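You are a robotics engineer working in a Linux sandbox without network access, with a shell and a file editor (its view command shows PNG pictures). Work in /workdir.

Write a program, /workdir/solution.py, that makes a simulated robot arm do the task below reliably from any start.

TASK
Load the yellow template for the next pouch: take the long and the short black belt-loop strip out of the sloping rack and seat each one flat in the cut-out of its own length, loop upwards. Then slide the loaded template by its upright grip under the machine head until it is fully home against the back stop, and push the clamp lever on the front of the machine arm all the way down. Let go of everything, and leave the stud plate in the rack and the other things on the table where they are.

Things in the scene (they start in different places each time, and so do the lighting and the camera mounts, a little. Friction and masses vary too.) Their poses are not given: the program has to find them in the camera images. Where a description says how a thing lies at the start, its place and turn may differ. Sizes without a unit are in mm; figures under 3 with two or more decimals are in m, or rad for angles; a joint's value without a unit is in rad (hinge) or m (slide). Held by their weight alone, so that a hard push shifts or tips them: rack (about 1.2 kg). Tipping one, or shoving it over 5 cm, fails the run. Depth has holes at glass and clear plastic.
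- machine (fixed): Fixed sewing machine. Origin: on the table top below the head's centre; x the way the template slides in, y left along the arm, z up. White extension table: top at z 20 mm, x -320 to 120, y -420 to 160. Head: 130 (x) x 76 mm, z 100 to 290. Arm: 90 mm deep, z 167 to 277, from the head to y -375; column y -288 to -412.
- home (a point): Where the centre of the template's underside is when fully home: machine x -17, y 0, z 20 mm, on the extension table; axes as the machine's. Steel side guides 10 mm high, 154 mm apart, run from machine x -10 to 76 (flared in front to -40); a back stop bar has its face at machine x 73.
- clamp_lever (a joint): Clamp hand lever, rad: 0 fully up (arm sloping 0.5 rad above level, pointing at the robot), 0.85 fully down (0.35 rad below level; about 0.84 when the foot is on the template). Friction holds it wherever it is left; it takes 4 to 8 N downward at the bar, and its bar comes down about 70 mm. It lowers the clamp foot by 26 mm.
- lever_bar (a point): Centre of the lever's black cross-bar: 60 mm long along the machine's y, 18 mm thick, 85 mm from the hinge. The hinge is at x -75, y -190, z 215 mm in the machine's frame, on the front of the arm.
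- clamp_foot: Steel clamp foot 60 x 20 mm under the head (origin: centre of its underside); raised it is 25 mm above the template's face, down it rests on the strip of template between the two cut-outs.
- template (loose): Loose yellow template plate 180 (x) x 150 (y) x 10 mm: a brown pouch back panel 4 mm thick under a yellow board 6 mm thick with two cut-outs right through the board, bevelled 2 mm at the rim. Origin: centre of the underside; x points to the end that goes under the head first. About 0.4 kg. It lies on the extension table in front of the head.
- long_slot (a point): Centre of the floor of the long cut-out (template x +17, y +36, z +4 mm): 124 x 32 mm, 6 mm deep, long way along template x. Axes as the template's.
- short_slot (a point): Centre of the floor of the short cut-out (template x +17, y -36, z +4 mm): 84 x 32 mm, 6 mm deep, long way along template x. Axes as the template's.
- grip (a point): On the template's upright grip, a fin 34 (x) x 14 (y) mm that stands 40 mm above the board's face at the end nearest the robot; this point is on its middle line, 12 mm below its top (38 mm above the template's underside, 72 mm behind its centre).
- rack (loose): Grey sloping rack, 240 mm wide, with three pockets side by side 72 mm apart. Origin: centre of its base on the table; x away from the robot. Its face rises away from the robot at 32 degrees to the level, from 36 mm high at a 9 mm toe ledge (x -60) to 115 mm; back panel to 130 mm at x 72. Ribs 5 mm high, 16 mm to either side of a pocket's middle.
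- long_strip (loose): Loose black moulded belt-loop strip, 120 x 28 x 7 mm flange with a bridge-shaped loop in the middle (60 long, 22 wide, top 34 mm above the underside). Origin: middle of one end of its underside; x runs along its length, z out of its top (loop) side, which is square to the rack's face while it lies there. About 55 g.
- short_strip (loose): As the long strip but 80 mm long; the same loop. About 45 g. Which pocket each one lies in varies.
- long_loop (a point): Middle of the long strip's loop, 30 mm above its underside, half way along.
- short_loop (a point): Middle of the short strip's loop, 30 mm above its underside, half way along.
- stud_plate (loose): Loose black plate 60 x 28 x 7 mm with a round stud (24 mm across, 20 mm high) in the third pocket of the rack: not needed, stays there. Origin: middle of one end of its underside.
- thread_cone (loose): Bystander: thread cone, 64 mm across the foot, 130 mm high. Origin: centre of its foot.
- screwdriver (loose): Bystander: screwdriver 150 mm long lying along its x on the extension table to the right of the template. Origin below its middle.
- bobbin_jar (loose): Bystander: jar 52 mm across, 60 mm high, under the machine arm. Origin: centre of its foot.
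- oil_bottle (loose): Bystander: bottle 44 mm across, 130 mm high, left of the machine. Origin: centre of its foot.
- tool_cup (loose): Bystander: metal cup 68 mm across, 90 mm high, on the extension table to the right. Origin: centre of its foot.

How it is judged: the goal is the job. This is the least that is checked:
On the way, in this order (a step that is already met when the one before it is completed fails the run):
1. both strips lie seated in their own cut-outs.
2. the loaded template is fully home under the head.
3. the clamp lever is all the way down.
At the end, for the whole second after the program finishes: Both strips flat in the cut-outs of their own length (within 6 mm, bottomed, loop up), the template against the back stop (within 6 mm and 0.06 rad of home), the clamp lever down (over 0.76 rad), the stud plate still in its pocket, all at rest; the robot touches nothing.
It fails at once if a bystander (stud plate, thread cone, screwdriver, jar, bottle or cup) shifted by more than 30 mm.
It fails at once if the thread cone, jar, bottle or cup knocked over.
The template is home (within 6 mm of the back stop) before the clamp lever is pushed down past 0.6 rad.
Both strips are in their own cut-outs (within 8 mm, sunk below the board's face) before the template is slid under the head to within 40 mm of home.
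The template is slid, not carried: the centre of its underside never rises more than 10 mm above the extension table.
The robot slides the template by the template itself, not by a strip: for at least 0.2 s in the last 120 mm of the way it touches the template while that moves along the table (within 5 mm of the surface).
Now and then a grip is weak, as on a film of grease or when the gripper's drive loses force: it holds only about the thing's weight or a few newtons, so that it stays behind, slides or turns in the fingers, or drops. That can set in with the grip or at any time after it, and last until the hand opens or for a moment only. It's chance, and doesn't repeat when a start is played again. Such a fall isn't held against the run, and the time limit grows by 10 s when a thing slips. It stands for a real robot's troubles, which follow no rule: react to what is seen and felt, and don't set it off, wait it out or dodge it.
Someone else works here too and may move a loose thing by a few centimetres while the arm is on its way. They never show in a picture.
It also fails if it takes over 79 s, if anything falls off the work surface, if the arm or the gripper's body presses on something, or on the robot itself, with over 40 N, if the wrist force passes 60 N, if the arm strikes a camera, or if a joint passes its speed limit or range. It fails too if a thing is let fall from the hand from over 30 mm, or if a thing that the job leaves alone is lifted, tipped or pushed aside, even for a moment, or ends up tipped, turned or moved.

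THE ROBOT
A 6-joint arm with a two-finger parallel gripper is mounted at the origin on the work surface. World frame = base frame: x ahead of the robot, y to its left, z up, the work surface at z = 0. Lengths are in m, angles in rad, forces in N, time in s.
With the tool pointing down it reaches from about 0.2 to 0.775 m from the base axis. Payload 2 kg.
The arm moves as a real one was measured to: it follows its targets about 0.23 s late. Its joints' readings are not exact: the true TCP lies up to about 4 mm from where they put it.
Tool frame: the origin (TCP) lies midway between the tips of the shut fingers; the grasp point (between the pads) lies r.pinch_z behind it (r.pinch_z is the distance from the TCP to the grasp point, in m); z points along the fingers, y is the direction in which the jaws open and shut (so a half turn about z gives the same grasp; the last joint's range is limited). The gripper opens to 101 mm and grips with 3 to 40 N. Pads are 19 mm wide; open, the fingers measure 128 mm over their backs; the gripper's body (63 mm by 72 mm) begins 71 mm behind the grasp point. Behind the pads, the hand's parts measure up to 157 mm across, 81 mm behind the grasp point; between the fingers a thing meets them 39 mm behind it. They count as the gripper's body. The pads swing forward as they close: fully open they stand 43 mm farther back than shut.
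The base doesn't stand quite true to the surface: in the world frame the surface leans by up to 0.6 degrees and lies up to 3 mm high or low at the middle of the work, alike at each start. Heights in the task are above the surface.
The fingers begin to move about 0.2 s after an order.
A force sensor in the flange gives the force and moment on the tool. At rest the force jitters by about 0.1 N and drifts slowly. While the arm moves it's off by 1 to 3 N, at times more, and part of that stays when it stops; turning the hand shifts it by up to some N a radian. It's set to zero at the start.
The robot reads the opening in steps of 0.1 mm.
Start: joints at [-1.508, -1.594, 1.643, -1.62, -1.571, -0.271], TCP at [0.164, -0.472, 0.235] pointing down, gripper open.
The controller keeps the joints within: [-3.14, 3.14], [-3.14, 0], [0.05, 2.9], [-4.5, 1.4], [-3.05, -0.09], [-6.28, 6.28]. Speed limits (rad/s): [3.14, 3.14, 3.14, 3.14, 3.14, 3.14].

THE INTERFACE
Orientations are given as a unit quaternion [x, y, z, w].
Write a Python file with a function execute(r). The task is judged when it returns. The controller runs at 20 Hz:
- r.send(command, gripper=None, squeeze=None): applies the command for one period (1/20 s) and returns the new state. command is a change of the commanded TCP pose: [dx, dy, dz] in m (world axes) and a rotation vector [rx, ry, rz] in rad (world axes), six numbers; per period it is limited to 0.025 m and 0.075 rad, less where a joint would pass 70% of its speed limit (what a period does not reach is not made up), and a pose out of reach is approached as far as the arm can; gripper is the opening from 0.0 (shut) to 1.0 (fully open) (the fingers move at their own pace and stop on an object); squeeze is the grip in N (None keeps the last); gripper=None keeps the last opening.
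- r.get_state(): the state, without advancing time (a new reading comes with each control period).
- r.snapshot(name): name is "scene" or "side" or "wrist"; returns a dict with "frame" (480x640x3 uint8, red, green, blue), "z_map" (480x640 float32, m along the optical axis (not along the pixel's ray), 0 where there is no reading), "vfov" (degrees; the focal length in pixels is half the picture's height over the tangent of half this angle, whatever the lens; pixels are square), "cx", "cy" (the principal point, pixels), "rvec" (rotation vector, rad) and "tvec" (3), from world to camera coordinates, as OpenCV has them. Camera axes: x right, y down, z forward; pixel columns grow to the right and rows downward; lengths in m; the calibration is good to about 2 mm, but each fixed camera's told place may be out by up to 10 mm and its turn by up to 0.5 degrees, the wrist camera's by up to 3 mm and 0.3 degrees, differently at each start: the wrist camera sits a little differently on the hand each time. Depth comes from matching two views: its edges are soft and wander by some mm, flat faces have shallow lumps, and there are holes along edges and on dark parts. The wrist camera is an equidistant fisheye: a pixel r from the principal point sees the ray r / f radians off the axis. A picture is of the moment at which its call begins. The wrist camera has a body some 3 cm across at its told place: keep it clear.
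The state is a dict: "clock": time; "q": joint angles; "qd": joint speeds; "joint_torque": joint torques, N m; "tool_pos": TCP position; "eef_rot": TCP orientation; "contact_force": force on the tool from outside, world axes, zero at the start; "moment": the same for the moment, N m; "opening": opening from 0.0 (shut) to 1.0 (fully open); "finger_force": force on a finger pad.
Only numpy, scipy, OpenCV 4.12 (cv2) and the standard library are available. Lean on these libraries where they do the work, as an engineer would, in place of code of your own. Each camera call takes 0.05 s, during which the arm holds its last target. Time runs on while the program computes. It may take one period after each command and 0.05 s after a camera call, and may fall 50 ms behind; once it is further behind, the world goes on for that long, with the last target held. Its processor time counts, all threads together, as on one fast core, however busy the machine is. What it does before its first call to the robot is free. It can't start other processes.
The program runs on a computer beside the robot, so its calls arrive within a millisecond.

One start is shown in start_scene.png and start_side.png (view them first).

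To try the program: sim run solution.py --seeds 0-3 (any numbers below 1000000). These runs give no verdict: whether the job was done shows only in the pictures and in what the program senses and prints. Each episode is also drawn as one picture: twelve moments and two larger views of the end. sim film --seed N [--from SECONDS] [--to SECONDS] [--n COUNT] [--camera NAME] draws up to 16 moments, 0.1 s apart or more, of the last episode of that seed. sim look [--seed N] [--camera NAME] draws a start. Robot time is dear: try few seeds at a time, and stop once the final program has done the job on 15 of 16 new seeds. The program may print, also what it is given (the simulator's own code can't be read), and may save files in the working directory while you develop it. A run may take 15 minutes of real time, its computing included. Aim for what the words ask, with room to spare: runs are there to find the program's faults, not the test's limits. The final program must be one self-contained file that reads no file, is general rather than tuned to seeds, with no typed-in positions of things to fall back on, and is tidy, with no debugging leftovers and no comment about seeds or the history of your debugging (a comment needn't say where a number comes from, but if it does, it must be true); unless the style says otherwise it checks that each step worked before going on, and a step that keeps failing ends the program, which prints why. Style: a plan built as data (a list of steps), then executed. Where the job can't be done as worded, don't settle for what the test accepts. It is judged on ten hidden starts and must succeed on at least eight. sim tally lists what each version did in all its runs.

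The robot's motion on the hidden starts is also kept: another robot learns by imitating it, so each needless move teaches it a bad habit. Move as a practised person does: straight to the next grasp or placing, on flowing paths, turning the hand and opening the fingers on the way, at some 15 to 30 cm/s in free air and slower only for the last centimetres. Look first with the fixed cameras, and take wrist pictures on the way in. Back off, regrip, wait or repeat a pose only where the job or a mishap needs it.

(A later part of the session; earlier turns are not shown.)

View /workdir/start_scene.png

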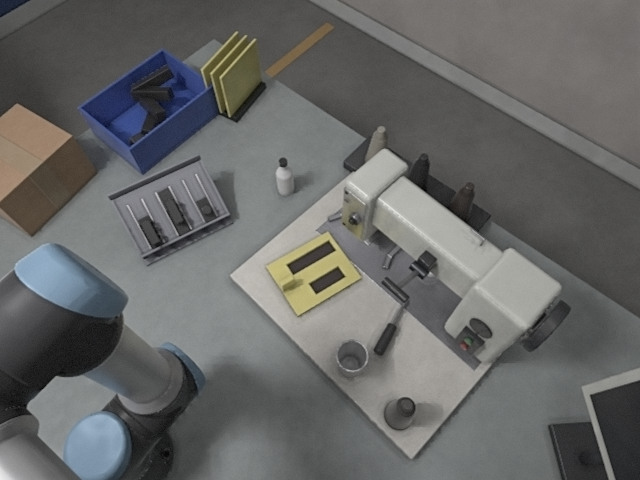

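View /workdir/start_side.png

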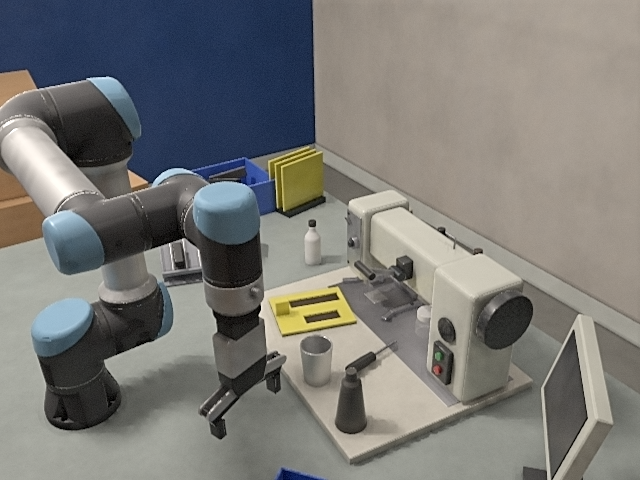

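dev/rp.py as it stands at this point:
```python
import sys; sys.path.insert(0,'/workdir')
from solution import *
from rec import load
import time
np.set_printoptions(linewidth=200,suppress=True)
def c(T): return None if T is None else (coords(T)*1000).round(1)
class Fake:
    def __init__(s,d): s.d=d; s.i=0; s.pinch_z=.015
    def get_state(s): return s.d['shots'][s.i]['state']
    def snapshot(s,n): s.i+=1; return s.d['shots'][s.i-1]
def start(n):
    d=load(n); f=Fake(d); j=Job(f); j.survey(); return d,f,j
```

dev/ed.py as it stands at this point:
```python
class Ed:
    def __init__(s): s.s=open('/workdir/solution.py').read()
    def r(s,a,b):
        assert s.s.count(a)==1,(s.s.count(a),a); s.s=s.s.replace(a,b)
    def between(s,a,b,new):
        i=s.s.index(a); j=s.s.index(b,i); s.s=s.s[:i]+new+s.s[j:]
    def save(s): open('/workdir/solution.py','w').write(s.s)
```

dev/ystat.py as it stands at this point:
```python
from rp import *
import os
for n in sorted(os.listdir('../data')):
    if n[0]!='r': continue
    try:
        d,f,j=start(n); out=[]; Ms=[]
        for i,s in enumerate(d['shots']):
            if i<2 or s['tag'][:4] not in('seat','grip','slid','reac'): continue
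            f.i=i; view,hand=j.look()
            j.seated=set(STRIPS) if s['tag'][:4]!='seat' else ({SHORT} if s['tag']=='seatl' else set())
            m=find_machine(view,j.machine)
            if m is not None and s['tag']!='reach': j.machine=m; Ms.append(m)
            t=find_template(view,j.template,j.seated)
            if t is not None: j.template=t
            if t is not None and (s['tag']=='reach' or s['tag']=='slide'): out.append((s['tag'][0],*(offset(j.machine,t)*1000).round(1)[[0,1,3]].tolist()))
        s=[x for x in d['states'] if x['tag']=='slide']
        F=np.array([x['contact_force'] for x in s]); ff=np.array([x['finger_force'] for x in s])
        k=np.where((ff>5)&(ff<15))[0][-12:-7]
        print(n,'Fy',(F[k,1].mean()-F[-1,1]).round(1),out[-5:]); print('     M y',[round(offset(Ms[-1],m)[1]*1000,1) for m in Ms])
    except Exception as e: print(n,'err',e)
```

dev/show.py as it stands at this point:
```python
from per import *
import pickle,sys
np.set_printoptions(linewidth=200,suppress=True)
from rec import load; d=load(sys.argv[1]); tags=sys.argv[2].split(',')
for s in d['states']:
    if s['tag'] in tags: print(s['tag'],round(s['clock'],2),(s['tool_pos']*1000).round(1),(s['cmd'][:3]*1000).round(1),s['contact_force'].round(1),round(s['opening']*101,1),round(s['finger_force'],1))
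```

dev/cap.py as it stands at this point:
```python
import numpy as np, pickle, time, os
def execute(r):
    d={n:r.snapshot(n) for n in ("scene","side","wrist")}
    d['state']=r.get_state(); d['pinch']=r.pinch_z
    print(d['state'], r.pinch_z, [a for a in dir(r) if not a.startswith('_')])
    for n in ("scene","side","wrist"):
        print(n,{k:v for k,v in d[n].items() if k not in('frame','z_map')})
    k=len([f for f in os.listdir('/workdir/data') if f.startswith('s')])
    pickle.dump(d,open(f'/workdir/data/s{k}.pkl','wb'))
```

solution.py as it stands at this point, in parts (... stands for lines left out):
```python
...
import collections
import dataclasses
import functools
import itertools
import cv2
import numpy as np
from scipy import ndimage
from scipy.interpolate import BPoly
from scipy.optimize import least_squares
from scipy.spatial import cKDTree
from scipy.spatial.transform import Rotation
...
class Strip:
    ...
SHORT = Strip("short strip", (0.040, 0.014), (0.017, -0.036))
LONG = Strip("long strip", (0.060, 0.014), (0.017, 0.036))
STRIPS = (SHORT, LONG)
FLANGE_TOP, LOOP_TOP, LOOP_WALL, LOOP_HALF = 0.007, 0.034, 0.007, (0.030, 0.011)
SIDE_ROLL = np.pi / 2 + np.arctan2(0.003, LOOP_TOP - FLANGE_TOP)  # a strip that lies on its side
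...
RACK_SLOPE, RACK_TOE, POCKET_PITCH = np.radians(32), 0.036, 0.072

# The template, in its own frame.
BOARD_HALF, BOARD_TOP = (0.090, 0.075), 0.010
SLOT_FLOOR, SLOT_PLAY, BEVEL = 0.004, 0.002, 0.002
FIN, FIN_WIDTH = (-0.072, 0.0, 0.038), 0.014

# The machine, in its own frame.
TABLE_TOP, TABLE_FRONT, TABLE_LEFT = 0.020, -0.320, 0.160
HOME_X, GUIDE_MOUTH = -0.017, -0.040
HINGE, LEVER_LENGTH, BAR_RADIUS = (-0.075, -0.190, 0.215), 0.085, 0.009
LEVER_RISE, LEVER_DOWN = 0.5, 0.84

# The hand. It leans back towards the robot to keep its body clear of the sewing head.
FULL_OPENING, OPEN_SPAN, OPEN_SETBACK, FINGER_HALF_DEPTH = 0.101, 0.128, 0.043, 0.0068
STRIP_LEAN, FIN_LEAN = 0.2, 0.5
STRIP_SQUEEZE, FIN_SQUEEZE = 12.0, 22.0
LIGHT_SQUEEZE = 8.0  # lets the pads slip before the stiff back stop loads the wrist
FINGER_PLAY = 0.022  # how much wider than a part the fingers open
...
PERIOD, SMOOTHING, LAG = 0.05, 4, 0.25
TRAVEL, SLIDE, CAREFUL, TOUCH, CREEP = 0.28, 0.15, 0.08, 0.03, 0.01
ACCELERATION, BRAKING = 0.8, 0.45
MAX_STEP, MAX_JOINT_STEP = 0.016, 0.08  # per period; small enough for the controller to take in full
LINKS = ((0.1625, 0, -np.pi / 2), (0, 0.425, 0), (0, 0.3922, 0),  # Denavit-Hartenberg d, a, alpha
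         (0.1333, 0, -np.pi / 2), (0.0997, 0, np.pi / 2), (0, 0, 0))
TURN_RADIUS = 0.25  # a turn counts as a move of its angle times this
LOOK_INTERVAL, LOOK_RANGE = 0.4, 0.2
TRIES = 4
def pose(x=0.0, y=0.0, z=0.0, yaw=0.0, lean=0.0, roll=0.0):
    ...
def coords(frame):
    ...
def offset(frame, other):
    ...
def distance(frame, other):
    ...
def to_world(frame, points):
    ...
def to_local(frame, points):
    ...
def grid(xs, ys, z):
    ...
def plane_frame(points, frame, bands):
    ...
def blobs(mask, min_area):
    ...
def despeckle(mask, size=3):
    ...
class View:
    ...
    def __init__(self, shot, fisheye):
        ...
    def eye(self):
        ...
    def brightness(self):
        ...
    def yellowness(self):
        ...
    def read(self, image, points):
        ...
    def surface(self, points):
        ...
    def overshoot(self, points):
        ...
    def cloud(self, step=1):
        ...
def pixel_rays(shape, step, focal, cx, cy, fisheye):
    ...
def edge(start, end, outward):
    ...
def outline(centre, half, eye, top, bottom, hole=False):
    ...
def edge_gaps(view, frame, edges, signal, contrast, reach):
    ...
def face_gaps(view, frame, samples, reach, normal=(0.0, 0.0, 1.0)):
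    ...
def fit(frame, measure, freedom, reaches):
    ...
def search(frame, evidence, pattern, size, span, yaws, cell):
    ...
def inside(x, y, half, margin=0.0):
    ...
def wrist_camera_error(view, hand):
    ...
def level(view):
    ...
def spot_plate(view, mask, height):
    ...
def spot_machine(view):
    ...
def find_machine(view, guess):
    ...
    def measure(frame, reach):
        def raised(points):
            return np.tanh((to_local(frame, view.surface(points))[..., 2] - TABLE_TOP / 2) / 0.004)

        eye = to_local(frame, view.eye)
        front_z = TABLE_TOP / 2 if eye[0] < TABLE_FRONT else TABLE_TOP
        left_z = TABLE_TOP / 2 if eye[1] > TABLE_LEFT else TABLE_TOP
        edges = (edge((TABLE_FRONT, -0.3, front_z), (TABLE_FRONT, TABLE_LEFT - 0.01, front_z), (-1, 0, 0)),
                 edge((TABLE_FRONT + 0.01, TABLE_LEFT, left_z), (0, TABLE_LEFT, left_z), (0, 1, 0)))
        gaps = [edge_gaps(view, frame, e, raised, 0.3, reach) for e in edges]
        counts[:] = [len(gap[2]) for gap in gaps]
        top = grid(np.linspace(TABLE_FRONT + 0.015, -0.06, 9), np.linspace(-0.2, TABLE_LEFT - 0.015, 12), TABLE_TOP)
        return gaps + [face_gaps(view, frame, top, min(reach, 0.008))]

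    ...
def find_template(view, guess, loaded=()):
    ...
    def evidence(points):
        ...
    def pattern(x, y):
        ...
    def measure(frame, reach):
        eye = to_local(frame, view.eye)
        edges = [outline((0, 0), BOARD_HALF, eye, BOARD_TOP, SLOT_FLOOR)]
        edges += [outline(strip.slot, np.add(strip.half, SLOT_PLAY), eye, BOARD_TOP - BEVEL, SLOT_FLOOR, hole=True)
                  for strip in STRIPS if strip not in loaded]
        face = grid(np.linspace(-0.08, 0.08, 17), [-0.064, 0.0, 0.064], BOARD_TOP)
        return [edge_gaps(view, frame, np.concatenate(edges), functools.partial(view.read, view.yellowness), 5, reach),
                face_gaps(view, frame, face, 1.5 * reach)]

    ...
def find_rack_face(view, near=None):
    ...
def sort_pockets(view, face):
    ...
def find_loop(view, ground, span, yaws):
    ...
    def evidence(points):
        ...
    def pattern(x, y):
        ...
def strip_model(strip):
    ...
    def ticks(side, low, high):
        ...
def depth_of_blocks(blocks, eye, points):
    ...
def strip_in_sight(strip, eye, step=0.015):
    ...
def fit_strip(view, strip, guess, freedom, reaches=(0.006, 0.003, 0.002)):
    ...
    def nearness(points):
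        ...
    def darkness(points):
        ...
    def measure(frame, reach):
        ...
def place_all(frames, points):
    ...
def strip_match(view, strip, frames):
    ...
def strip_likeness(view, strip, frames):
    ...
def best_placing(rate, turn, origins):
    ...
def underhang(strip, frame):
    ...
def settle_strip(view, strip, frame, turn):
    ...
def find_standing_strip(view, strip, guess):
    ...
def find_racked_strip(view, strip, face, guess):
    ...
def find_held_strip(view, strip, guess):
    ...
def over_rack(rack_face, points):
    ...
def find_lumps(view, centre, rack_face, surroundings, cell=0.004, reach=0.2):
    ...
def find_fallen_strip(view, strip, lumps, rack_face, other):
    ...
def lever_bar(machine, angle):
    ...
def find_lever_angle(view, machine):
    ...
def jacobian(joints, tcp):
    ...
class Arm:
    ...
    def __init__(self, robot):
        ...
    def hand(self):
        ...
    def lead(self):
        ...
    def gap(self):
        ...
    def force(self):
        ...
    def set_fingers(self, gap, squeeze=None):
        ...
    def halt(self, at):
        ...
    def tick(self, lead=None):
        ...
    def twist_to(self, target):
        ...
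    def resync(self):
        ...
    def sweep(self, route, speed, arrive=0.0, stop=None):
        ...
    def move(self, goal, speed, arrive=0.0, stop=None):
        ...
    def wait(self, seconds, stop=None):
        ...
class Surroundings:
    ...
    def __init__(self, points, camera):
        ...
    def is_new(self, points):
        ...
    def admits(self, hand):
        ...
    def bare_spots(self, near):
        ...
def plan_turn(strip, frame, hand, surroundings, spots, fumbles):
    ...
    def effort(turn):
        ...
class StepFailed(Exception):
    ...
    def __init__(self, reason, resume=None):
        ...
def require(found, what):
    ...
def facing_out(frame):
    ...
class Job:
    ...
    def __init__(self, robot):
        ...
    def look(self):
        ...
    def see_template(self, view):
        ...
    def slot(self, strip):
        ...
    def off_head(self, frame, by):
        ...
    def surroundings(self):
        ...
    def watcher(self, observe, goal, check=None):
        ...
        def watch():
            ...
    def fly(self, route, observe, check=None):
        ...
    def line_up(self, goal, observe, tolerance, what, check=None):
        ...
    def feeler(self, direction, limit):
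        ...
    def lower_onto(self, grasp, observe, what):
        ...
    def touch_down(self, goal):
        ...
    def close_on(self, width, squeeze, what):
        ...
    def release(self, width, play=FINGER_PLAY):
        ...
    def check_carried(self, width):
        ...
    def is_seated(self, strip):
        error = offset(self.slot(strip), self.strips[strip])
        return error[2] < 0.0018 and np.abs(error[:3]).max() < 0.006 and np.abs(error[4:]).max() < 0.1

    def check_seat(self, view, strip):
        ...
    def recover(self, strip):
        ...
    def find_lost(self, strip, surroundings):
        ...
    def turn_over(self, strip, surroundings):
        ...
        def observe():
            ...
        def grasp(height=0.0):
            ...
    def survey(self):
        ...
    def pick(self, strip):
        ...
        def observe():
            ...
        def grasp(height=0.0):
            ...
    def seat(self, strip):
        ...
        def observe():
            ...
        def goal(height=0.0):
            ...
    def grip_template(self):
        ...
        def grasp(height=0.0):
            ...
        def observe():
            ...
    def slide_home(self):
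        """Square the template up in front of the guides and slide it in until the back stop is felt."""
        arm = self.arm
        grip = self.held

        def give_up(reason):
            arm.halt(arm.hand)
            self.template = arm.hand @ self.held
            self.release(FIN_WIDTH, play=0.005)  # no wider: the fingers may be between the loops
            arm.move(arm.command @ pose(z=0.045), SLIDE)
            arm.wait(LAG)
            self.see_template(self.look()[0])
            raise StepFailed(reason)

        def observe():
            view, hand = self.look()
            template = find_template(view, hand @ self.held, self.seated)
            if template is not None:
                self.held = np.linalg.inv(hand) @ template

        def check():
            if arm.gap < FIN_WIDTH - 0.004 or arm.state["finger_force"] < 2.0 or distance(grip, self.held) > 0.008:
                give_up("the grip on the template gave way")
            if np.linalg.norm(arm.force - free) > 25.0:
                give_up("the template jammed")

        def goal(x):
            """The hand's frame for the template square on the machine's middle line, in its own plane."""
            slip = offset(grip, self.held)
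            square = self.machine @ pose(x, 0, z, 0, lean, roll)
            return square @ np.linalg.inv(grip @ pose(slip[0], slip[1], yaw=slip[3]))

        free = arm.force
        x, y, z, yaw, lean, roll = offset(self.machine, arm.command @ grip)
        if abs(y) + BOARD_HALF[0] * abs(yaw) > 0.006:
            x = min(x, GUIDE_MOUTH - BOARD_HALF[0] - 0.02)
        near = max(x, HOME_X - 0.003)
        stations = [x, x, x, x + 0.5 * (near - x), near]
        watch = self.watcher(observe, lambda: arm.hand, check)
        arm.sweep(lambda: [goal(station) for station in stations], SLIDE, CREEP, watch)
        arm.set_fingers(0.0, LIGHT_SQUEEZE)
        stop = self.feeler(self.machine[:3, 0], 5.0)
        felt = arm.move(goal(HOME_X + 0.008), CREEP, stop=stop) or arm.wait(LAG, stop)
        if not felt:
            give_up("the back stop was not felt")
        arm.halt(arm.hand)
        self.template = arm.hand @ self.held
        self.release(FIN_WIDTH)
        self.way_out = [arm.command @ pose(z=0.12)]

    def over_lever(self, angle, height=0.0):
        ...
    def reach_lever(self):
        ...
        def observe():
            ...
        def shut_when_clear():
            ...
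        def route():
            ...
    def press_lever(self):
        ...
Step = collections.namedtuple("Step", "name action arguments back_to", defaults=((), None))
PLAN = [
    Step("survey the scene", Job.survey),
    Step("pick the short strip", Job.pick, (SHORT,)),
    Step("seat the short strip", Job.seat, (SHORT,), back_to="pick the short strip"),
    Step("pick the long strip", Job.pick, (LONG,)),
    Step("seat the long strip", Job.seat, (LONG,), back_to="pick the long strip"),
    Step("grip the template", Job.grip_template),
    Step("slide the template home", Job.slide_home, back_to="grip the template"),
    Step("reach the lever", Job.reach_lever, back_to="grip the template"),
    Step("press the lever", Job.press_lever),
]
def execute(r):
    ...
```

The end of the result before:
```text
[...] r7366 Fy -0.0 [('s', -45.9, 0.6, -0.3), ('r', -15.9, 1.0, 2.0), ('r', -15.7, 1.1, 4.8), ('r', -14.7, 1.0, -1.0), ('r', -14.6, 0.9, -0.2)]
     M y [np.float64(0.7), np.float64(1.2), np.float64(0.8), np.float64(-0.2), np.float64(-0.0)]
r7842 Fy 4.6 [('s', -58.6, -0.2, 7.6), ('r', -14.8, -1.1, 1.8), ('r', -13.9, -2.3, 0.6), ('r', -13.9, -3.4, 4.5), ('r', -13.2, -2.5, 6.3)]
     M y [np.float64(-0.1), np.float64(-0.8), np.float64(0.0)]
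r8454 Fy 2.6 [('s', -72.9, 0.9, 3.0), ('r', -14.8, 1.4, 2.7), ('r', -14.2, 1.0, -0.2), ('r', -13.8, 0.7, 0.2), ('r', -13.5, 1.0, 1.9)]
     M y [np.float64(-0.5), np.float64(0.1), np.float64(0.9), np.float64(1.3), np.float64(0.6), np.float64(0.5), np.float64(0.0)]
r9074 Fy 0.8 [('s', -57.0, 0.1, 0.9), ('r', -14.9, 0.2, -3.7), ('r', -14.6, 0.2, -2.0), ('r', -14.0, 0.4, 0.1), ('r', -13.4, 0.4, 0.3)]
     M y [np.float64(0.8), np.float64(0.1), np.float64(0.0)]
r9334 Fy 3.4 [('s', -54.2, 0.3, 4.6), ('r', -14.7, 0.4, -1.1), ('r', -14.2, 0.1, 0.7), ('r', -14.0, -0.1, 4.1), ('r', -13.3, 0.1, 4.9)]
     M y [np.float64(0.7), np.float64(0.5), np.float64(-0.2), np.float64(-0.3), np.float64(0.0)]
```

```bash
cd /workdir/dev && cat > rect.py <<'E'
from rp import *
rows=[]
for n in sys.argv[1:]:
    d,f,j=start(n); V=[]
    for i,s in enumerate(d['shots']):
        if i<2 or s['tag'][:4] not in('seat','grip'): continue
        f.i=i; view,hand=j.look()
        m=find_machine(view,j.machine)
        if m is not None: j.machine=m; V.append((i,view,m))
    for i,view,m in (V[0],V[-1]):
        k=0.0005
        ims=[]
        for z,xs,ys in((0.03,np.arange(0.06,-0.07,-k),np.arange(0.18,-0.12,-k)),(0.02,np.arange(-0.2,-0.33,-k),np.arange(0.18,0.03,-k))):
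            im=np.nan_to_num(view.read(view.rgb.astype(np.float32),to_world(m,grid(xs,ys,z)))).astype(np.uint8)
            for y in (0.077,-0.077,0.16,0.01,-0.01) if z>.025 else (0.16,):
                u=int(round((ys[0]-y)/k)); im[::6,u]=(255,0,0)
            if z<.025: im[int(round((xs[0]+.32)/k)),::6]=(255,0,0)
            ims.append(im[:260])
        rows.append(np.hstack(ims)); print(n,i,(to_local(m,view.eye)*1000).round())
cv2.imwrite('../pics/z.png',cv2.resize(np.vstack(rows)[...,::-1],None,fx=1.5,fy=1.5,interpolation=cv2.INTER_CUBIC))
E
python3 rect.py r7199 r3387
```

View /workdir/pics/z.png

```text
r7199 7 [-328.  -63.  271.]
r7199 32 [-407.  -95.  190.]
r3387 21 [-328.  -61.  242.]
r3387 23 [-394. -107.  188.]
```

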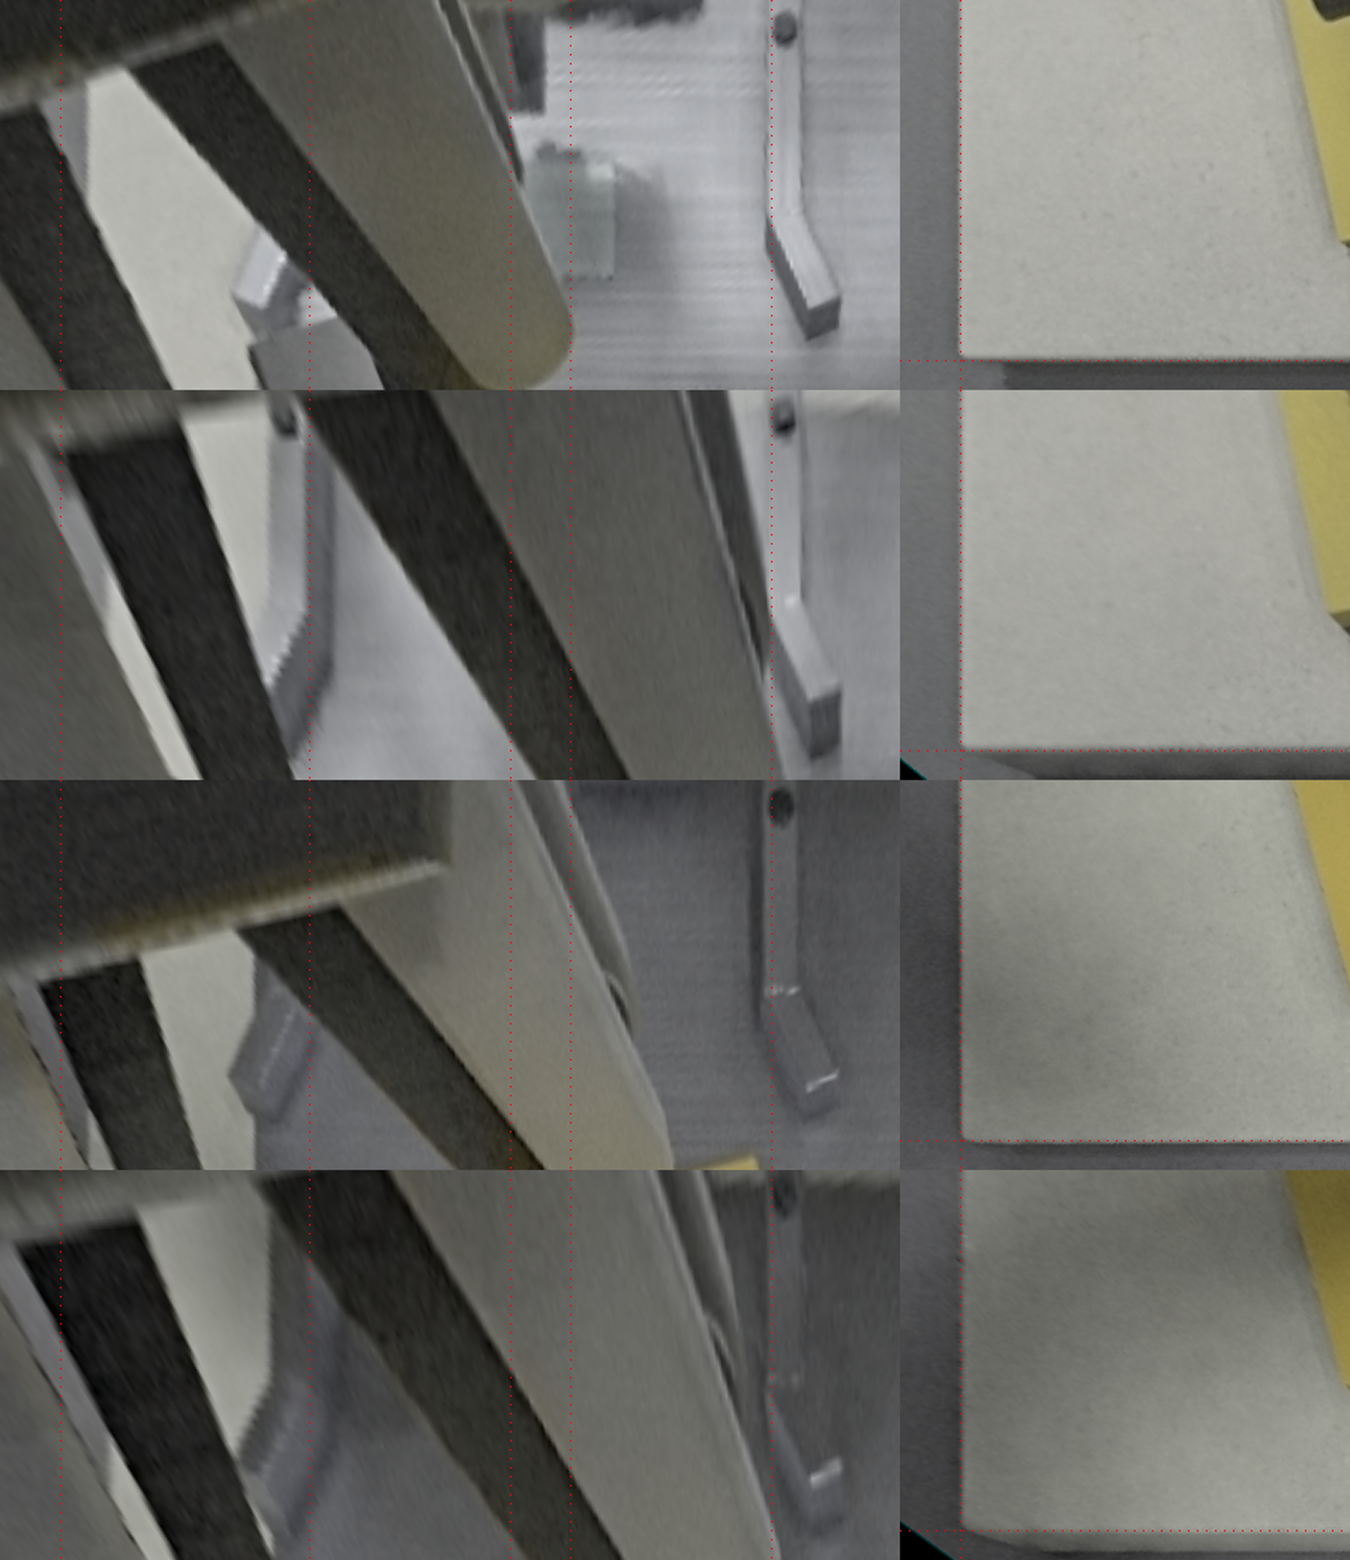

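```bash
cd /workdir/dev && cat > e99.py <<'E'
from ed import Ed
e=Ed()
e.r('''TABLE_TOP, TABLE_FRONT, TABLE_LEFT = 0.020, -0.320, 0.160
''','''TABLE_TOP, TABLE_FRONT, TABLE_LEFT = 0.020, -0.320, 0.160
TABLE_ROUNDING = 0.002  # seen from over the table, its rounded edge appears this much further in
''')
e.r('''        left_z = TABLE_TOP / 2 if eye[1] > TABLE_LEFT else TABLE_TOP
''','''        left = (TABLE_LEFT, TABLE_TOP / 2) if eye[1] > TABLE_LEFT else (TABLE_LEFT - TABLE_ROUNDING, TABLE_TOP)
''')
e.r('''edge((TABLE_FRONT + 0.01, TABLE_LEFT, left_z), (0, TABLE_LEFT, left_z), (0, 1, 0)))''','''edge((TABLE_FRONT + 0.01, *left), (0, *left), (0, 1, 0)))''')
e.r('''        error = offset(self.slot(strip), self.strips[strip])
        return error[2] < 0.0018 and np.abs(error[:3]).max() < 0.006 and np.abs(error[4:]).max() < 0.1
''','''        """A strip with a side or an end on the rim shows by its height; its roll is only roughly seen."""
        x, y, z, _, lean, roll = offset(self.slot(strip), self.strips[strip])
        return -0.006 < z < 0.0018 and max(abs(x), abs(y)) < 0.006 and abs(lean) < 0.1 and abs(roll) < 0.3
''')
e.r('''            if np.linalg.norm(arm.force - free) > 25.0:
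                give_up''','''            loads.append(np.linalg.norm(arm.force - free))
            if min(loads[-2:]) > 25.0:
                give_up''')
e.r('''        free = arm.force
        x, y, z''','''        free, loads = arm.force, [0.0]
        x, y, z''')
e.save()
E
python3 e99.py && cat > hstat.py <<'E'
from rp import *
import os
for n in sorted(os.listdir('../data')):
    if n[0]!='r': continue
    d,f,j=start(n); seen=[]
    for i,s in enumerate(d['shots']):
        if i<2 or s['tag'][:4] not in('seat','grip','slid','reac'): continue
        f.i=i; view,hand=j.look()
        j.seated=set(STRIPS) if s['tag'][:4]!='seat' else ({SHORT} if s['tag']=='seatl' else set())
        m=j.machine
        ok=j.see_template(view)
        if s['tag']=='slide': j.machine=m; m0=m
        if ok and s['tag']=='reach': seen.append(j.template)
    if seen:
        f=lambda m:(np.median([offset(m@pose(HOME_X),t) for t in seen[-3:]],axis=0)*1000).round(1)[[0,1,3]]
        print(n,f(j.machine),f(m0))
E
python3 hstat.py; cat drop.py
```

```text
r1003 [-0.5 -1.2 10.2] [ 3.2 -0.5  6.6]
r1710 [-0.8 -3.3  0.4] [ 1.5 -3.  -1.7]
r1840 [-0.3 -0.8  6.8] [ 2.8 -2.2  3.4]
r219 [ 0.4 -1.7  6.3] [ 2.7 -1.6  7.3]
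r2762 [ 0.3 -2.4  1.2] [ 2.5 -1.8  3.1]
r3387 [ 0.1 -2.1  1.8] [ 3.9 -1.6  5.1]
r3398 [ 0.9 -1.3  4. ] [ 3.5 -2.4  0.5]
r396 [ 0.5 -2.6  1.6] [ 3.6 -1.5  0.1]
r4227 [-1.2 -2.4 11. ] [ 1.5 -1.6 11.1]
r4880 [-1.7 -2.2 10.1] [ 2.2 -2.4  5.3]
r4920 [-0.3 -2.2  2. ] [ 3.1 -2.2  1.6]
r6068 [ 0.5 -1.8  3.8] [ 3.  -1.6  1. ]
r680 [-1.4 -4.1  5.7] [ 1.5 -3.6  6.5]
r6966 [ 0.9 -0.9  1.4] [ 2.3 -1.4 -3. ]
r7199 [-0.4 -1.3  8.9] [ 3.3 -0.6  5.6]
r7366 [-0.1 -1.1  0. ] [ 2.2 -1.7  0.5]
r7842 [-1.3 -3.9  6.4] [ 2.9 -3.6  5.2]
r8454 [-0.  -1.1 -0.4] [ 3.2 -1.7 -0.2]
r9074 [-0.3 -2.4  6. ] [ 2.9 -1.7  1. ]
r9334 [ 0.5 -2.   2. ] [ 3.2 -1.6  5.8]
import sys; sys.path[:0]=['/workdir/dev','/workdir']
import run, numpy as np, os
def execute(r):
    rng=np.random.default_rng(); when={str(rng.choice(['seats','seatl'])):int(rng.integers(9,33))}; n={}
    print('drop at',when)
    def hook(s,c,g,q):
        n[s.tag]=n.get(s.tag,0)+1
        if s.tag in when and 0<=n[s.tag]-when[s.tag]<3: g=.235
        return c,g,q
    run.execute(r,hook)
```

```bash
cd /workdir && sim run dev/run.py --seeds 108; sim run dev/drop.py --seeds 22-24
```

```text
seed 108: ran (27.69 s, 0.14 s of it while the program computed)
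  peaks (forces smoothed over 0.04 s; joint_speed as a share of its limit): {'wrist_N': 20.92, 'joint_speed': 0.46}
  printed:
    survey t=0.2 dF=0 ('T', ([-180.,  -27.,  222.]))
    picks t=4.9 dF=7 ('moved', 9)
    seats t=8.8 dF=10 (([-0.3,  0.6,  0.3, -8.5, -6.4, -3.6]), 'T', ([-178.,  -26.,  220.]))
    pickl t=12.4 dF=6 ('moved', 4)
    seatl t=15.9 dF=9 (([-0.2,  0.4,  0.2, -0.9, -1.7,  1.3]), 'T', ([-179.,  -26.,  219.]))
    grip t=18.3 dF=6 ('T', ([-178.,  -25.,  222.]))
    slide t=21.1 dF=18 
    reach t=23.1 dF=4 
    press t=26.3 dF=20 
    Done: both strips seated, template home, lever down.
    seatchecks [(0.87, 0.3), (0.82, 0.2), (0.79, -0.3)]
    saved /workdir/data/r7199
seed 108 drawn, picture: /workdir/pics/film_62_108.png
1 run
seed 22: ran (42.33 s, 2.12 s of it while the program computed)
  peaks (forces smoothed over 0.04 s; joint_speed as a share of its limit): {'wrist_N': 24.91, 'joint_speed': 0.5}
  printed:
    drop at {'seats': 11}
    survey t=0.2 dF=0 ('T', ([-173.,   30.,  199.]))
    picks t=5.1 dF=5 ('moved', 12)
    WEAK 2
    seats t=6.1 dF=7 (([  3.1, 359.2, 107.9, 701.5, 477.4, -56.1]), 'T', ([-173.,   30.,  199.]))
    Could not seat the short strip: the short strip slipped out of the fingers.
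    picks t=19.5 dF=27 ('moved', 136)
    seats t=22.9 dF=7 (([ -0.5,  -1.5,   0.4,   0.4,   0.8, -55.8]), 'T', ([-170.,   28.,  193.]))
    pickl t=26.8 dF=4 ('moved', 3)
    seatl t=30.5 dF=8 (([ -0.6,  -2. ,   0.2,   1.6,  -3.9, -68. ]), 'T', ([-170.,   28.,  191.]))
    grip t=32.9 dF=5 ('T', ([-169.,   30.,  190.]))
    slide t=35.7 dF=16 
    reach t=37.6 dF=3 
    press t=41.0 dF=18 
    Done: both strips seated, template home, lever down.
    seatchecks [(0.91, 0.4), (0.84, 0.2), (0.7, 0.0), (0.86, -0.1)]
    saved /workdir/data/r3485
seed 23: ran (41.78 s, 1.23 s of it while the program computed)
  peaks (forces smoothed over 0.04 s; joint_speed as a share of its limit): {'wrist_N': 18.13, 'joint_speed': 0.49}
  printed:
    drop at {'seats': 29}
    survey t=0.1 dF=0 ('T', ([-164.,   21., -171.]))
    picks t=5.0 dF=6 ('moved', 6)
    WEAK 1
    seats t=6.8 dF=7 (([-61.6,  57.8,  92.7, 280.5, 107.2,   0.3]), 'T', ([-162.,   20., -157.]))
    Could not seat the short strip: the short strip slipped out of the fingers.
    picks t=19.9 dF=8 ('moved', 265)
    seats t=23.2 dF=8 (([-0.1, -0.5,  0.4, -6.8, -3.4, -4.5]), 'T', ([-163.,   20., -153.]))
    pickl t=26.8 dF=6 ('moved', 2)
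    seatl t=30.4 dF=6 (([  0.2,   1.7,   0.1, -16.6,  -1.5,  38.7]), 'T', ([-164.,   21., -155.]))
    grip t=32.8 dF=3 ('T', ([-162.,   20., -160.]))
    slide t=35.4 dF=13 
    reach t=37.3 dF=4 
    press t=40.5 dF=20 
    Done: both strips seated, template home, lever down.
    seatchecks [(0.88, 0.4), (0.84, 0.1), (0.81, 0.2)]
    saved /workdir/data/r1278
seed 24: ran (42.78 s, 2.58 s of it while the program computed)
  peaks (forces smoothed over 0.04 s; joint_speed as a share of its limit): {'wrist_N': 20.76, 'joint_speed': 0.5}
  printed:
    drop at {'seats': 23}
    survey t=0.2 dF=0 ('T', ([-167.,    7., -222.]))
    picks t=4.7 dF=6 ('moved', 7)
    WEAK 2
    seats t=6.3 dF=9 (([-82.1, 105.2, 104.3, 482.5, 179.5, -11.3]), 'T', ([-161.,    1., -234.]))
    Could not seat the short strip: the short strip slipped out of the fingers.
    picks t=20.7 dF=7 ('moved', 238)
    seats t=24.1 dF=7 (([ -0.5,  -0.9,  -0. ,  -8. ,  -5.8, -30.1]), 'T', ([-166.,    3., -227.]))
    pickl t=27.7 dF=8 ('moved', 4)
    seatl t=31.2 dF=10 (([ -0.5,  -1.5,  -0.2,   1.2,  -2.3, -73.1]), 'T', ([-166.,    4., -231.]))
    grip t=33.6 dF=6 ('T', ([-165.,    3., -233.]))
    slide t=36.4 dF=18 
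    reach t=38.3 dF=3 
    press t=41.4 dF=18 
    Done: both strips seated, template home, lever down.
    seatchecks [(0.84, -0.0), (0.82, -0.2), (0.72, -0.1)]
    saved /workdir/data/r8783
seed 22 drawn, picture: /workdir/pics/film_65_22.png
seed 23 drawn, picture: /workdir/pics/film_65_23.png
seed 24 drawn, picture: /workdir/pics/film_65_24.png
3 run
```

```bash
cd /workdir/dev && sed -i "s/^for n in sorted(os.listdir('..\/data')):/for n in sys.argv[1:]:/" ystat.py && python3 ystat.py r7199 r3485 r1278 r8783 | grep Fy; python3 show.py r3485 picks | awk '{print}' | python3 -c "
import sys,re
for l in sys.stdin:
    v=[float(x) for x in re.findall(r'-?\d+\.\d*',l)]
    if max(map(abs,v[7:10]))>10: print(l,end='')"
```

View /workdir/pics/film_65_22.png

```text
r7199 Fy 1.6 [('s', -59.8, -0.9, -1.5), ('r', -15.4, -0.8, -1.1), ('r', -14.1, -1.1, -3.2), ('r', -13.8, -1.5, -2.9), ('r', -13.3, -0.8, 1.5)]
r3485 Fy -0.0 [('s', -45.9, -0.3, -0.9), ('r', -15.9, -0.3, 0.4), ('r', -15.3, -0.5, 2.1), ('r', -15.4, -0.5, -0.0), ('r', -14.9, -0.5, -1.7)]
r1278 Fy -0.2 [('s', -83.5, 0.5, -1.3), ('r', -13.9, 0.9, -3.6), ('r', -13.1, 0.9, -3.0), ('r', -12.8, 1.0, -2.2), ('r', -12.3, 1.2, -3.7)]
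r8783 Fy -0.4 [('s', -50.5, -0.5, -0.2), ('r', -14.0, -0.6, -1.5), ('r', -14.8, -0.8, 1.1), ('r', -14.2, -0.4, 1.7), ('r', -13.9, -0.1, 3.0)]
picks 13.22 [447.7 219.9  24.2] [ 0.   0.  -0.6] [ 0.1 -2.3 17.3] 59.4 18.3
picks 13.27 [448.1 220.2  23.3] [0.1 0.  6.3] [ 0.2 -3.1 26.9] 59.6 15.1
picks 13.32 [448.4 220.1  22.6] [0. 0. 0.] [ 1.2 -5.1 25.7] 59.7 14.8
picks 13.37 [448.4 220.1  22.7] [0. 0. 0.] [ 1.4 -0.3 17.2] 59.7 14.2
```

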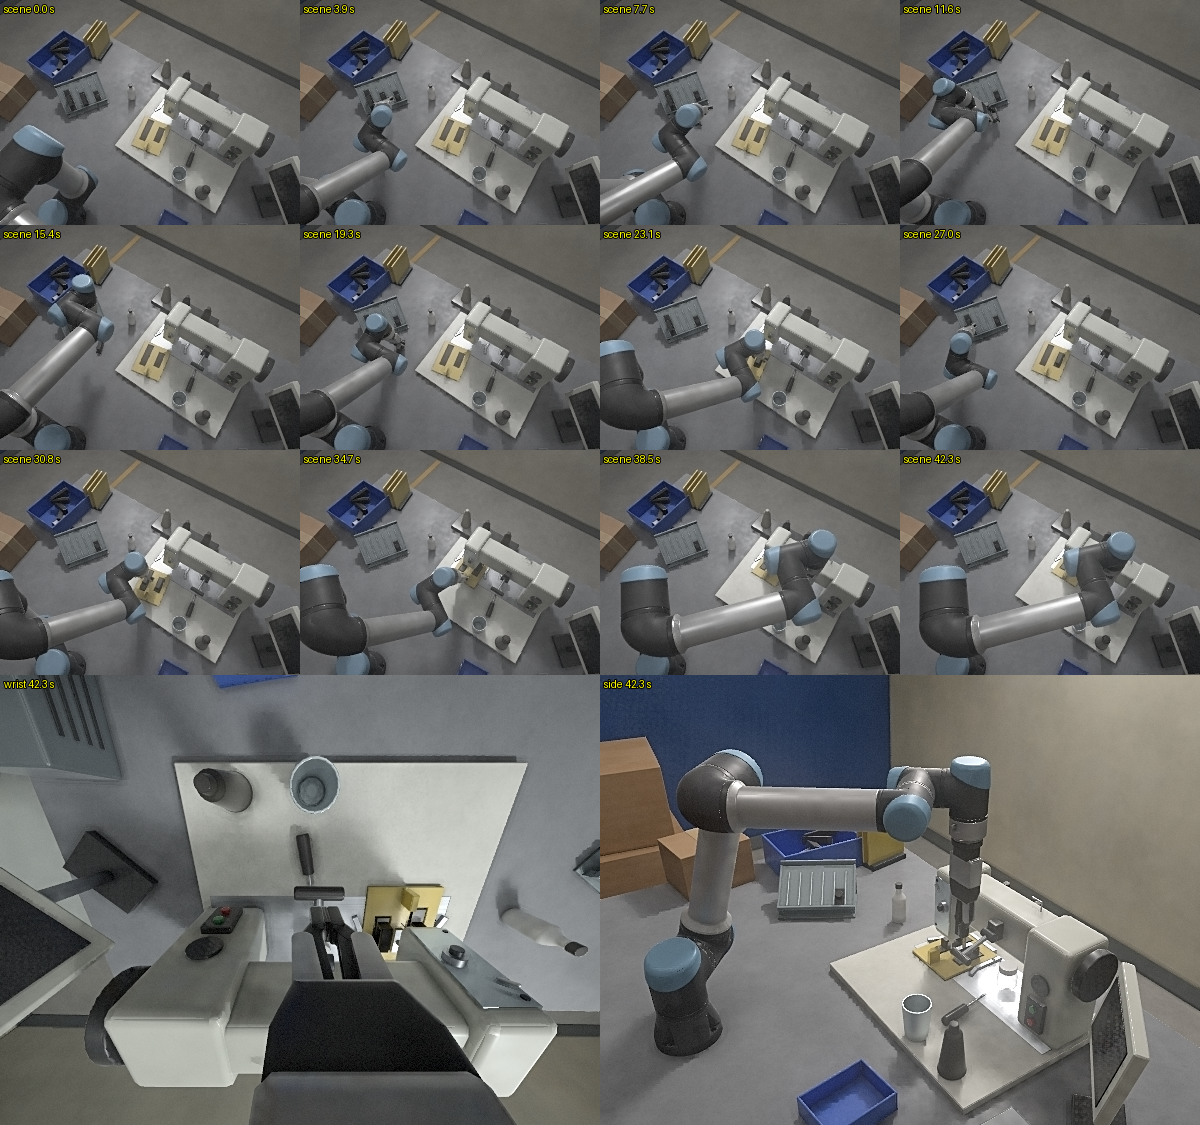

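```bash
cd /workdir && awk 'length>120' solution.py; python3 -m pyflakes solution.py 2>/dev/null; sim run solution.py --seeds 200-203
```

```text
seed 200: ran (27.42 s, 0.12 s of it while the program computed)
  peaks (forces smoothed over 0.04 s; joint_speed as a share of its limit): {'wrist_N': 18.61, 'joint_speed': 0.39}
  printed:
    Done: both strips seated, template home, lever down.
seed 201: ran (26.32 s, 0.07 s of it while the program computed)
  peaks (forces smoothed over 0.04 s; joint_speed as a share of its limit): {'wrist_N': 19.23, 'joint_speed': 0.42}
  printed:
    Done: both strips seated, template home, lever down.
seed 202: ran (27.56 s, 0.06 s of it while the program computed)
  peaks (forces smoothed over 0.04 s; joint_speed as a share of its limit): {'wrist_N': 18.42, 'joint_speed': 0.38}
  printed:
    Done: both strips seated, template home, lever down.
seed 203: ran (27.1 s)
  peaks (forces smoothed over 0.04 s; joint_speed as a share of its limit): {'wrist_N': 20.18, 'joint_speed': 0.47}
  printed:
    Done: both strips seated, template home, lever down.
seed 200 drawn, picture: /workdir/pics/film_69_200.png
seed 201 drawn, picture: /workdir/pics/film_69_201.png
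seed 202 drawn, picture: /workdir/pics/film_69_202.png
seed 203 drawn, picture: /workdir/pics/film_69_203.png
4 run
```

```bash
cd /workdir && sim run solution.py --seeds 204-207
```

```text
seed 204: ran (26.82 s, 0.07 s of it while the program computed)
  peaks (forces smoothed over 0.04 s; joint_speed as a share of its limit): {'wrist_N': 18.14, 'joint_speed': 0.39}
  printed:
    Done: both strips seated, template home, lever down.
seed 205: ran (28.28 s, 0.13 s of it while the program computed)
  peaks (forces smoothed over 0.04 s; joint_speed as a share of its limit): {'wrist_N': 19.73, 'joint_speed': 0.46}
  printed:
    Could not survey the scene: cannot see the template.
    Done: both strips seated, template home, lever down.
seed 206: ran (27.88 s, 0.08 s of it while the program computed)
  peaks (forces smoothed over 0.04 s; joint_speed as a share of its limit): {'wrist_N': 19.45, 'joint_speed': 0.44}
  printed:
    Done: both strips seated, template home, lever down.
seed 207: ran (27.47 s, 0.12 s of it while the program computed)
  peaks (forces smoothed over 0.04 s; joint_speed as a share of its limit): {'wrist_N': 20.63, 'joint_speed': 0.45}
  printed:
    Could not survey the scene: cannot see the template.
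    Could not survey the scene: cannot see the template.
    Done: both strips seated, template home, lever down.
seed 204 drawn, picture: /workdir/pics/film_73_204.png
seed 205 drawn, picture: /workdir/pics/film_73_205.png
seed 206 drawn, picture: /workdir/pics/film_73_206.png
seed 207 drawn, picture: /workdir/pics/film_73_207.png
4 run
```

```bash
cd /workdir && cat > dev/cap.py <<'E'
import pickle
def execute(r):
    shots=[r.snapshot('scene') for _ in range(4)]
    k=int(shots[0]["vfov"]*1e6+shots[0]["tvec"].sum()*1e6)%10000
    pickle.dump(shots,open(f'/workdir/data/c{k}.pkl','wb')); print(k)
E
sim run dev/cap.py --seeds 205; sim run dev/cap.py --seeds 207; ls data/c*
```

```text
seed 205: ran (1.5 s)
  peaks (forces smoothed over 0.04 s; joint_speed as a share of its limit): {'wrist_N': 0.02, 'joint_speed': 0.0}
  printed:
    2663
1 run
seed 207: ran (1.5 s)
  peaks (forces smoothed over 0.04 s; joint_speed as a share of its limit): {'wrist_N': 0.02, 'joint_speed': 0.0}
  printed:
    2349
1 run
data/c2349.pkl
data/c2663.pkl
```

```bash
cd /workdir/dev && cat > sv.py <<'E'
from rp import *
import solution as S, pickle, glob, os
shots=[(n,s) for n in ('c2663','c2349') for s in pickle.load(open(f'../data/{n}.pkl','rb'))]
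for n in sorted(os.listdir('../data')):
    if n[0]=='r': shots.append((n,pickle.load(open(f'../data/{n}/001.pkl','rb'))))
os_,of=S.search,S.fit; L=[]
def se(*a): o=os_(*a); L.append(round(o[1],2)); return o
def fi(*a): o=of(*a); L.append(o[1]); return o
S.search,S.fit=se,fi
ims=[]
for k,(n,s) in enumerate(shots):
    v=View(s,False); level(v); m=find_machine(v,spot_machine(v)); L.clear()
    mask=v.yellowness>0.16*v.brightness
    p,b=spot_plate(v,mask,TABLE_TOP+BOARD_TOP)
    t=None if b is None else find_template(v,b@pose(z=TABLE_TOP))
    print(n,None if p is None else len(p),None if b is None else (offset(m,b)*1000).round()[[0,1,3]],L,None if t is None else (offset(m,t)*1000).round()[[0,1,3]])
    if k in(0,4):
        a=v.rgb[170:400,220:480]; z=np.abs(v.cloud()[...,2]-.03)<.01
        ims.append(np.hstack([a,np.dstack([mask*255,z*255,mask*0])[170:400,220:480].astype(np.uint8)]))
cv2.imwrite('../pics/z.png',cv2.resize(np.vstack(ims)[...,::-1],None,fx=2.2,fy=2.2))
E
python3 sv.py
```

View /workdir/pics/z.png

```text
c2663 3461 [-173.  -20. -245.] [0.77, 70] [-171.  -20. -223.]
c2663 3477 [-173.  -19. -230.] [0.78, 70] [-172.  -19. -224.]
c2663 3506 [-173.  -21. -227.] [0.78, 72] [-171.  -21. -229.]
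c2663 3476 [-172.  -20. -241.] [0.77, 70] [-171.  -21. -249.]
c2349 3774 [-159.   -1. -114.] [0.82, 62] [-158.   -2. -115.]
c2349 3737 [-160.    0. -115.] [0.81, 52] None
c2349 2643 [-162.  -24.  -77.] [0.81, 68] [-159.   -1. -122.]
c2349 2657 [-162.  -28.  -47.] [0.83, 63] [-158.   -1. -122.]
r1003 3748 [-179.   -7.   63.] [0.74, 177] [-182.   -7.   66.]
r1278 3385 [-164.   22. -163.] [0.76, 81] [-164.   21. -171.]
r1710 3765 [-181.   27. -214.] [0.67, 195] [-182.   27. -218.]
r1840 2372 [-154.  -18.  -82.] [0.75, 156] [-153.    8.  -88.]
r219 2379 [-163.  -22.  178.] [0.8, 82] [-163.    5.  123.]
r2762 3472 [-165.   -6. -185.] [0.74, 153] [-167.   -5. -182.]
r3387 3957 [-172.  -25.  281.] [0.73, 180] [-172.  -25.  271.]
r3398 2197 [-173.   -3.  180.] [0.78, 117] [-176.   24.  188.]
r3485 2155 [-171.    3.  214.] [0.83, 122] [-173.   30.  199.]
r396 3875 [-166.  -24.  211.] [0.72, 180] [-166.  -26.  201.]
r4227 3630 [-160.   26.  233.] [0.71, 169] [-161.   26.  238.]
r4880 3685 [-152.   10.   53.] [0.71, 137] [-154.    9.   53.]
r4920 2692 [-190.  -30. -150.] [0.77, 154] [-184.   -6. -183.]
r5187 3702 [-167.  -21.  184.] [0.7, 183] [-168.  -21.  178.]
r6068 3500 [-166.   13. -241.] [0.75, 180] [-167.   14. -241.]
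r680 3447 [-176.   14.   12.] [0.77, 170] [-177.   14.   21.]
r6966 3439 [-185.   25. -278.] [0.78, 173] [-186.   27. -273.]
r7199 2453 [-174.  -53.  261.] [0.8, 157] [-180.  -27.  222.]
r7366 2019 [-173.    0. -207.] [0.78, 86] [-165.   28. -205.]
r7842 3489 [-166.  -19.  -83.] [0.73, 167] [-167.  -20.  -85.]
r8454 2456 [-191.  -34. -251.] [0.74, 178] [-184.   -9. -256.]
r8783 3803 [-166.    5. -230.] [0.74, 179] [-167.    7. -222.]
r9074 3795 [-155.   -4.  -67.] [0.73, 164] [-155.   -4.  -74.]
r9334 3697 [-172.  -18. -220.] [0.68, 184] [-173.  -18. -224.]
```

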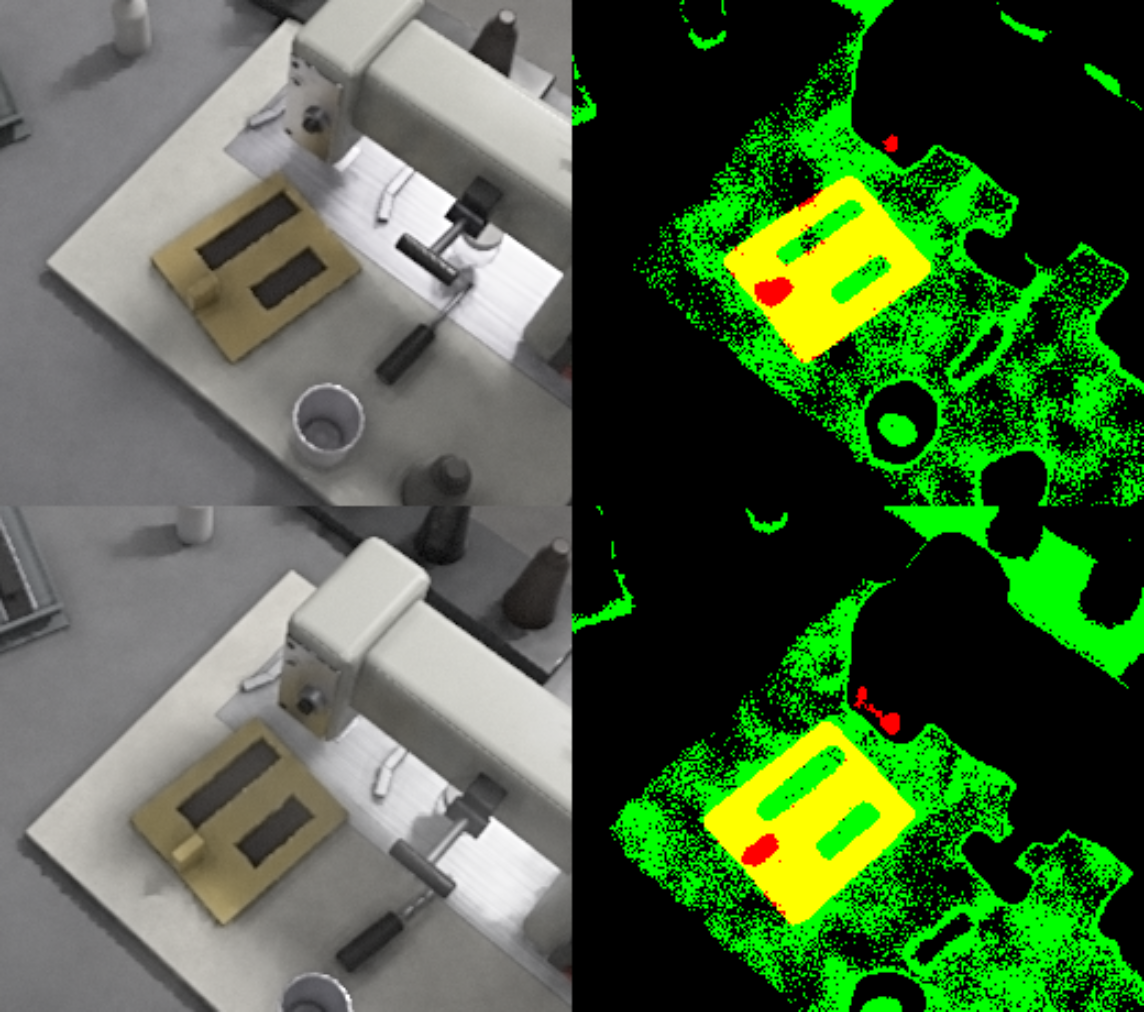

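```bash
cd /workdir/dev && cat > e100.py <<'E'
from ed import Ed
e=Ed()
e.r('''        return [edge_gaps(view, frame, np.concatenate(edges), functools.partial(view.read, view.yellowness), 5, reach),
                face_gaps(view, frame, face, 1.5 * reach)]
''','''        yellowness = functools.partial(view.read, view.yellowness)
        contrast = 4 if view.fisheye else 1.5  # from afar an edge is spread over more millimetres
        return [edge_gaps(view, frame, np.concatenate(edges), yellowness, contrast, reach),
                face_gaps(view, frame, face, 1.5 * reach)]
''')
e.save()
E
python3 e100.py; python3 sv.py | head -22; cd ..; sim run dev/run.py --seeds 207
```

```text
c2663 3461 [-173.  -20. -245.] [0.77, 179] [-171.  -20. -230.]
c2663 3477 [-173.  -19. -230.] [0.78, 177] [-172.  -18. -228.]
c2663 3506 [-173.  -21. -227.] [0.78, 167] [-172.  -21. -228.]
c2663 3476 [-172.  -20. -241.] [0.77, 173] [-171.  -21. -236.]
c2349 3774 [-159.   -1. -114.] [0.82, 169] [-158.   -2. -110.]
c2349 3737 [-160.    0. -115.] [0.81, 156] [-160.    1. -112.]
c2349 2643 [-162.  -24.  -77.] [0.81, 174] [-159.   -1. -115.]
c2349 2657 [-162.  -28.  -47.] [0.83, 168] [-158.   -1. -126.]
r1003 3748 [-179.   -7.   63.] [0.74, 179] [-182.   -7.   67.]
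r1278 3385 [-164.   22. -163.] [0.76, 173] [-164.   22. -162.]
r1710 3765 [-181.   27. -214.] [0.67, 187] [-183.   27. -218.]
r1840 2372 [-154.  -18.  -82.] [0.75, 178] [-153.    8.  -85.]
r219 2379 [-163.  -22.  178.] [0.8, 167] [-164.    5.  126.]
r2762 3472 [-165.   -6. -185.] [0.74, 158] [-167.   -6. -181.]
r3387 3957 [-172.  -25.  281.] [0.73, 185] [-172.  -25.  271.]
r3398 2197 [-173.   -3.  180.] [0.78, 165] [-176.   24.  186.]
r3485 2155 [-171.    3.  214.] [0.83, 155] [-172.   30.  199.]
r396 3875 [-166.  -24.  211.] [0.72, 191] [-166.  -26.  200.]
r4227 3630 [-160.   26.  233.] [0.71, 183] [-161.   26.  235.]
r4880 3685 [-152.   10.   53.] [0.71, 166] [-154.    9.   51.]
r4920 2692 [-190.  -30. -150.] [0.77, 178] [-185.   -6. -182.]
r5187 3702 [-167.  -21.  184.] [0.7, 181] [-168.  -21.  179.]
seed 207: ran (27.32 s, 0.07 s of it while the program computed)
  peaks (forces smoothed over 0.04 s; joint_speed as a share of its limit): {'wrist_N': 20.53, 'joint_speed': 0.44}
  printed:
    survey t=0.2 dF=0 ('T', ([-158.,    1., -118.]))
    picks t=4.9 dF=7 ('moved', 10)
    seats t=8.8 dF=9 (([-0.4,  1. ,  0.1,  3.4, -2.9, -3.5]), 'T', ([-154.,   10., -118.]))
    pickl t=12.3 dF=5 ('moved', 9)
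    seatl t=15.8 dF=8 (([  0.2,  -1.7,   0.1,  -5.8,  -1.2, -64.3]), 'T', ([-154.,   11., -119.]))
    grip t=18.2 dF=6 ('T', ([-156.,   -2., -121.]))
    slide t=20.8 dF=18 
    reach t=22.7 dF=4 
    press t=26.0 dF=18 
    Done: both strips seated, template home, lever down.
    seatchecks [(0.84, 0.1), (0.84, 0.1), (0.78, -0.3)]
    saved /workdir/data/r2349
seed 207 drawn, picture: /workdir/pics/film_76_207.png
1 run
```

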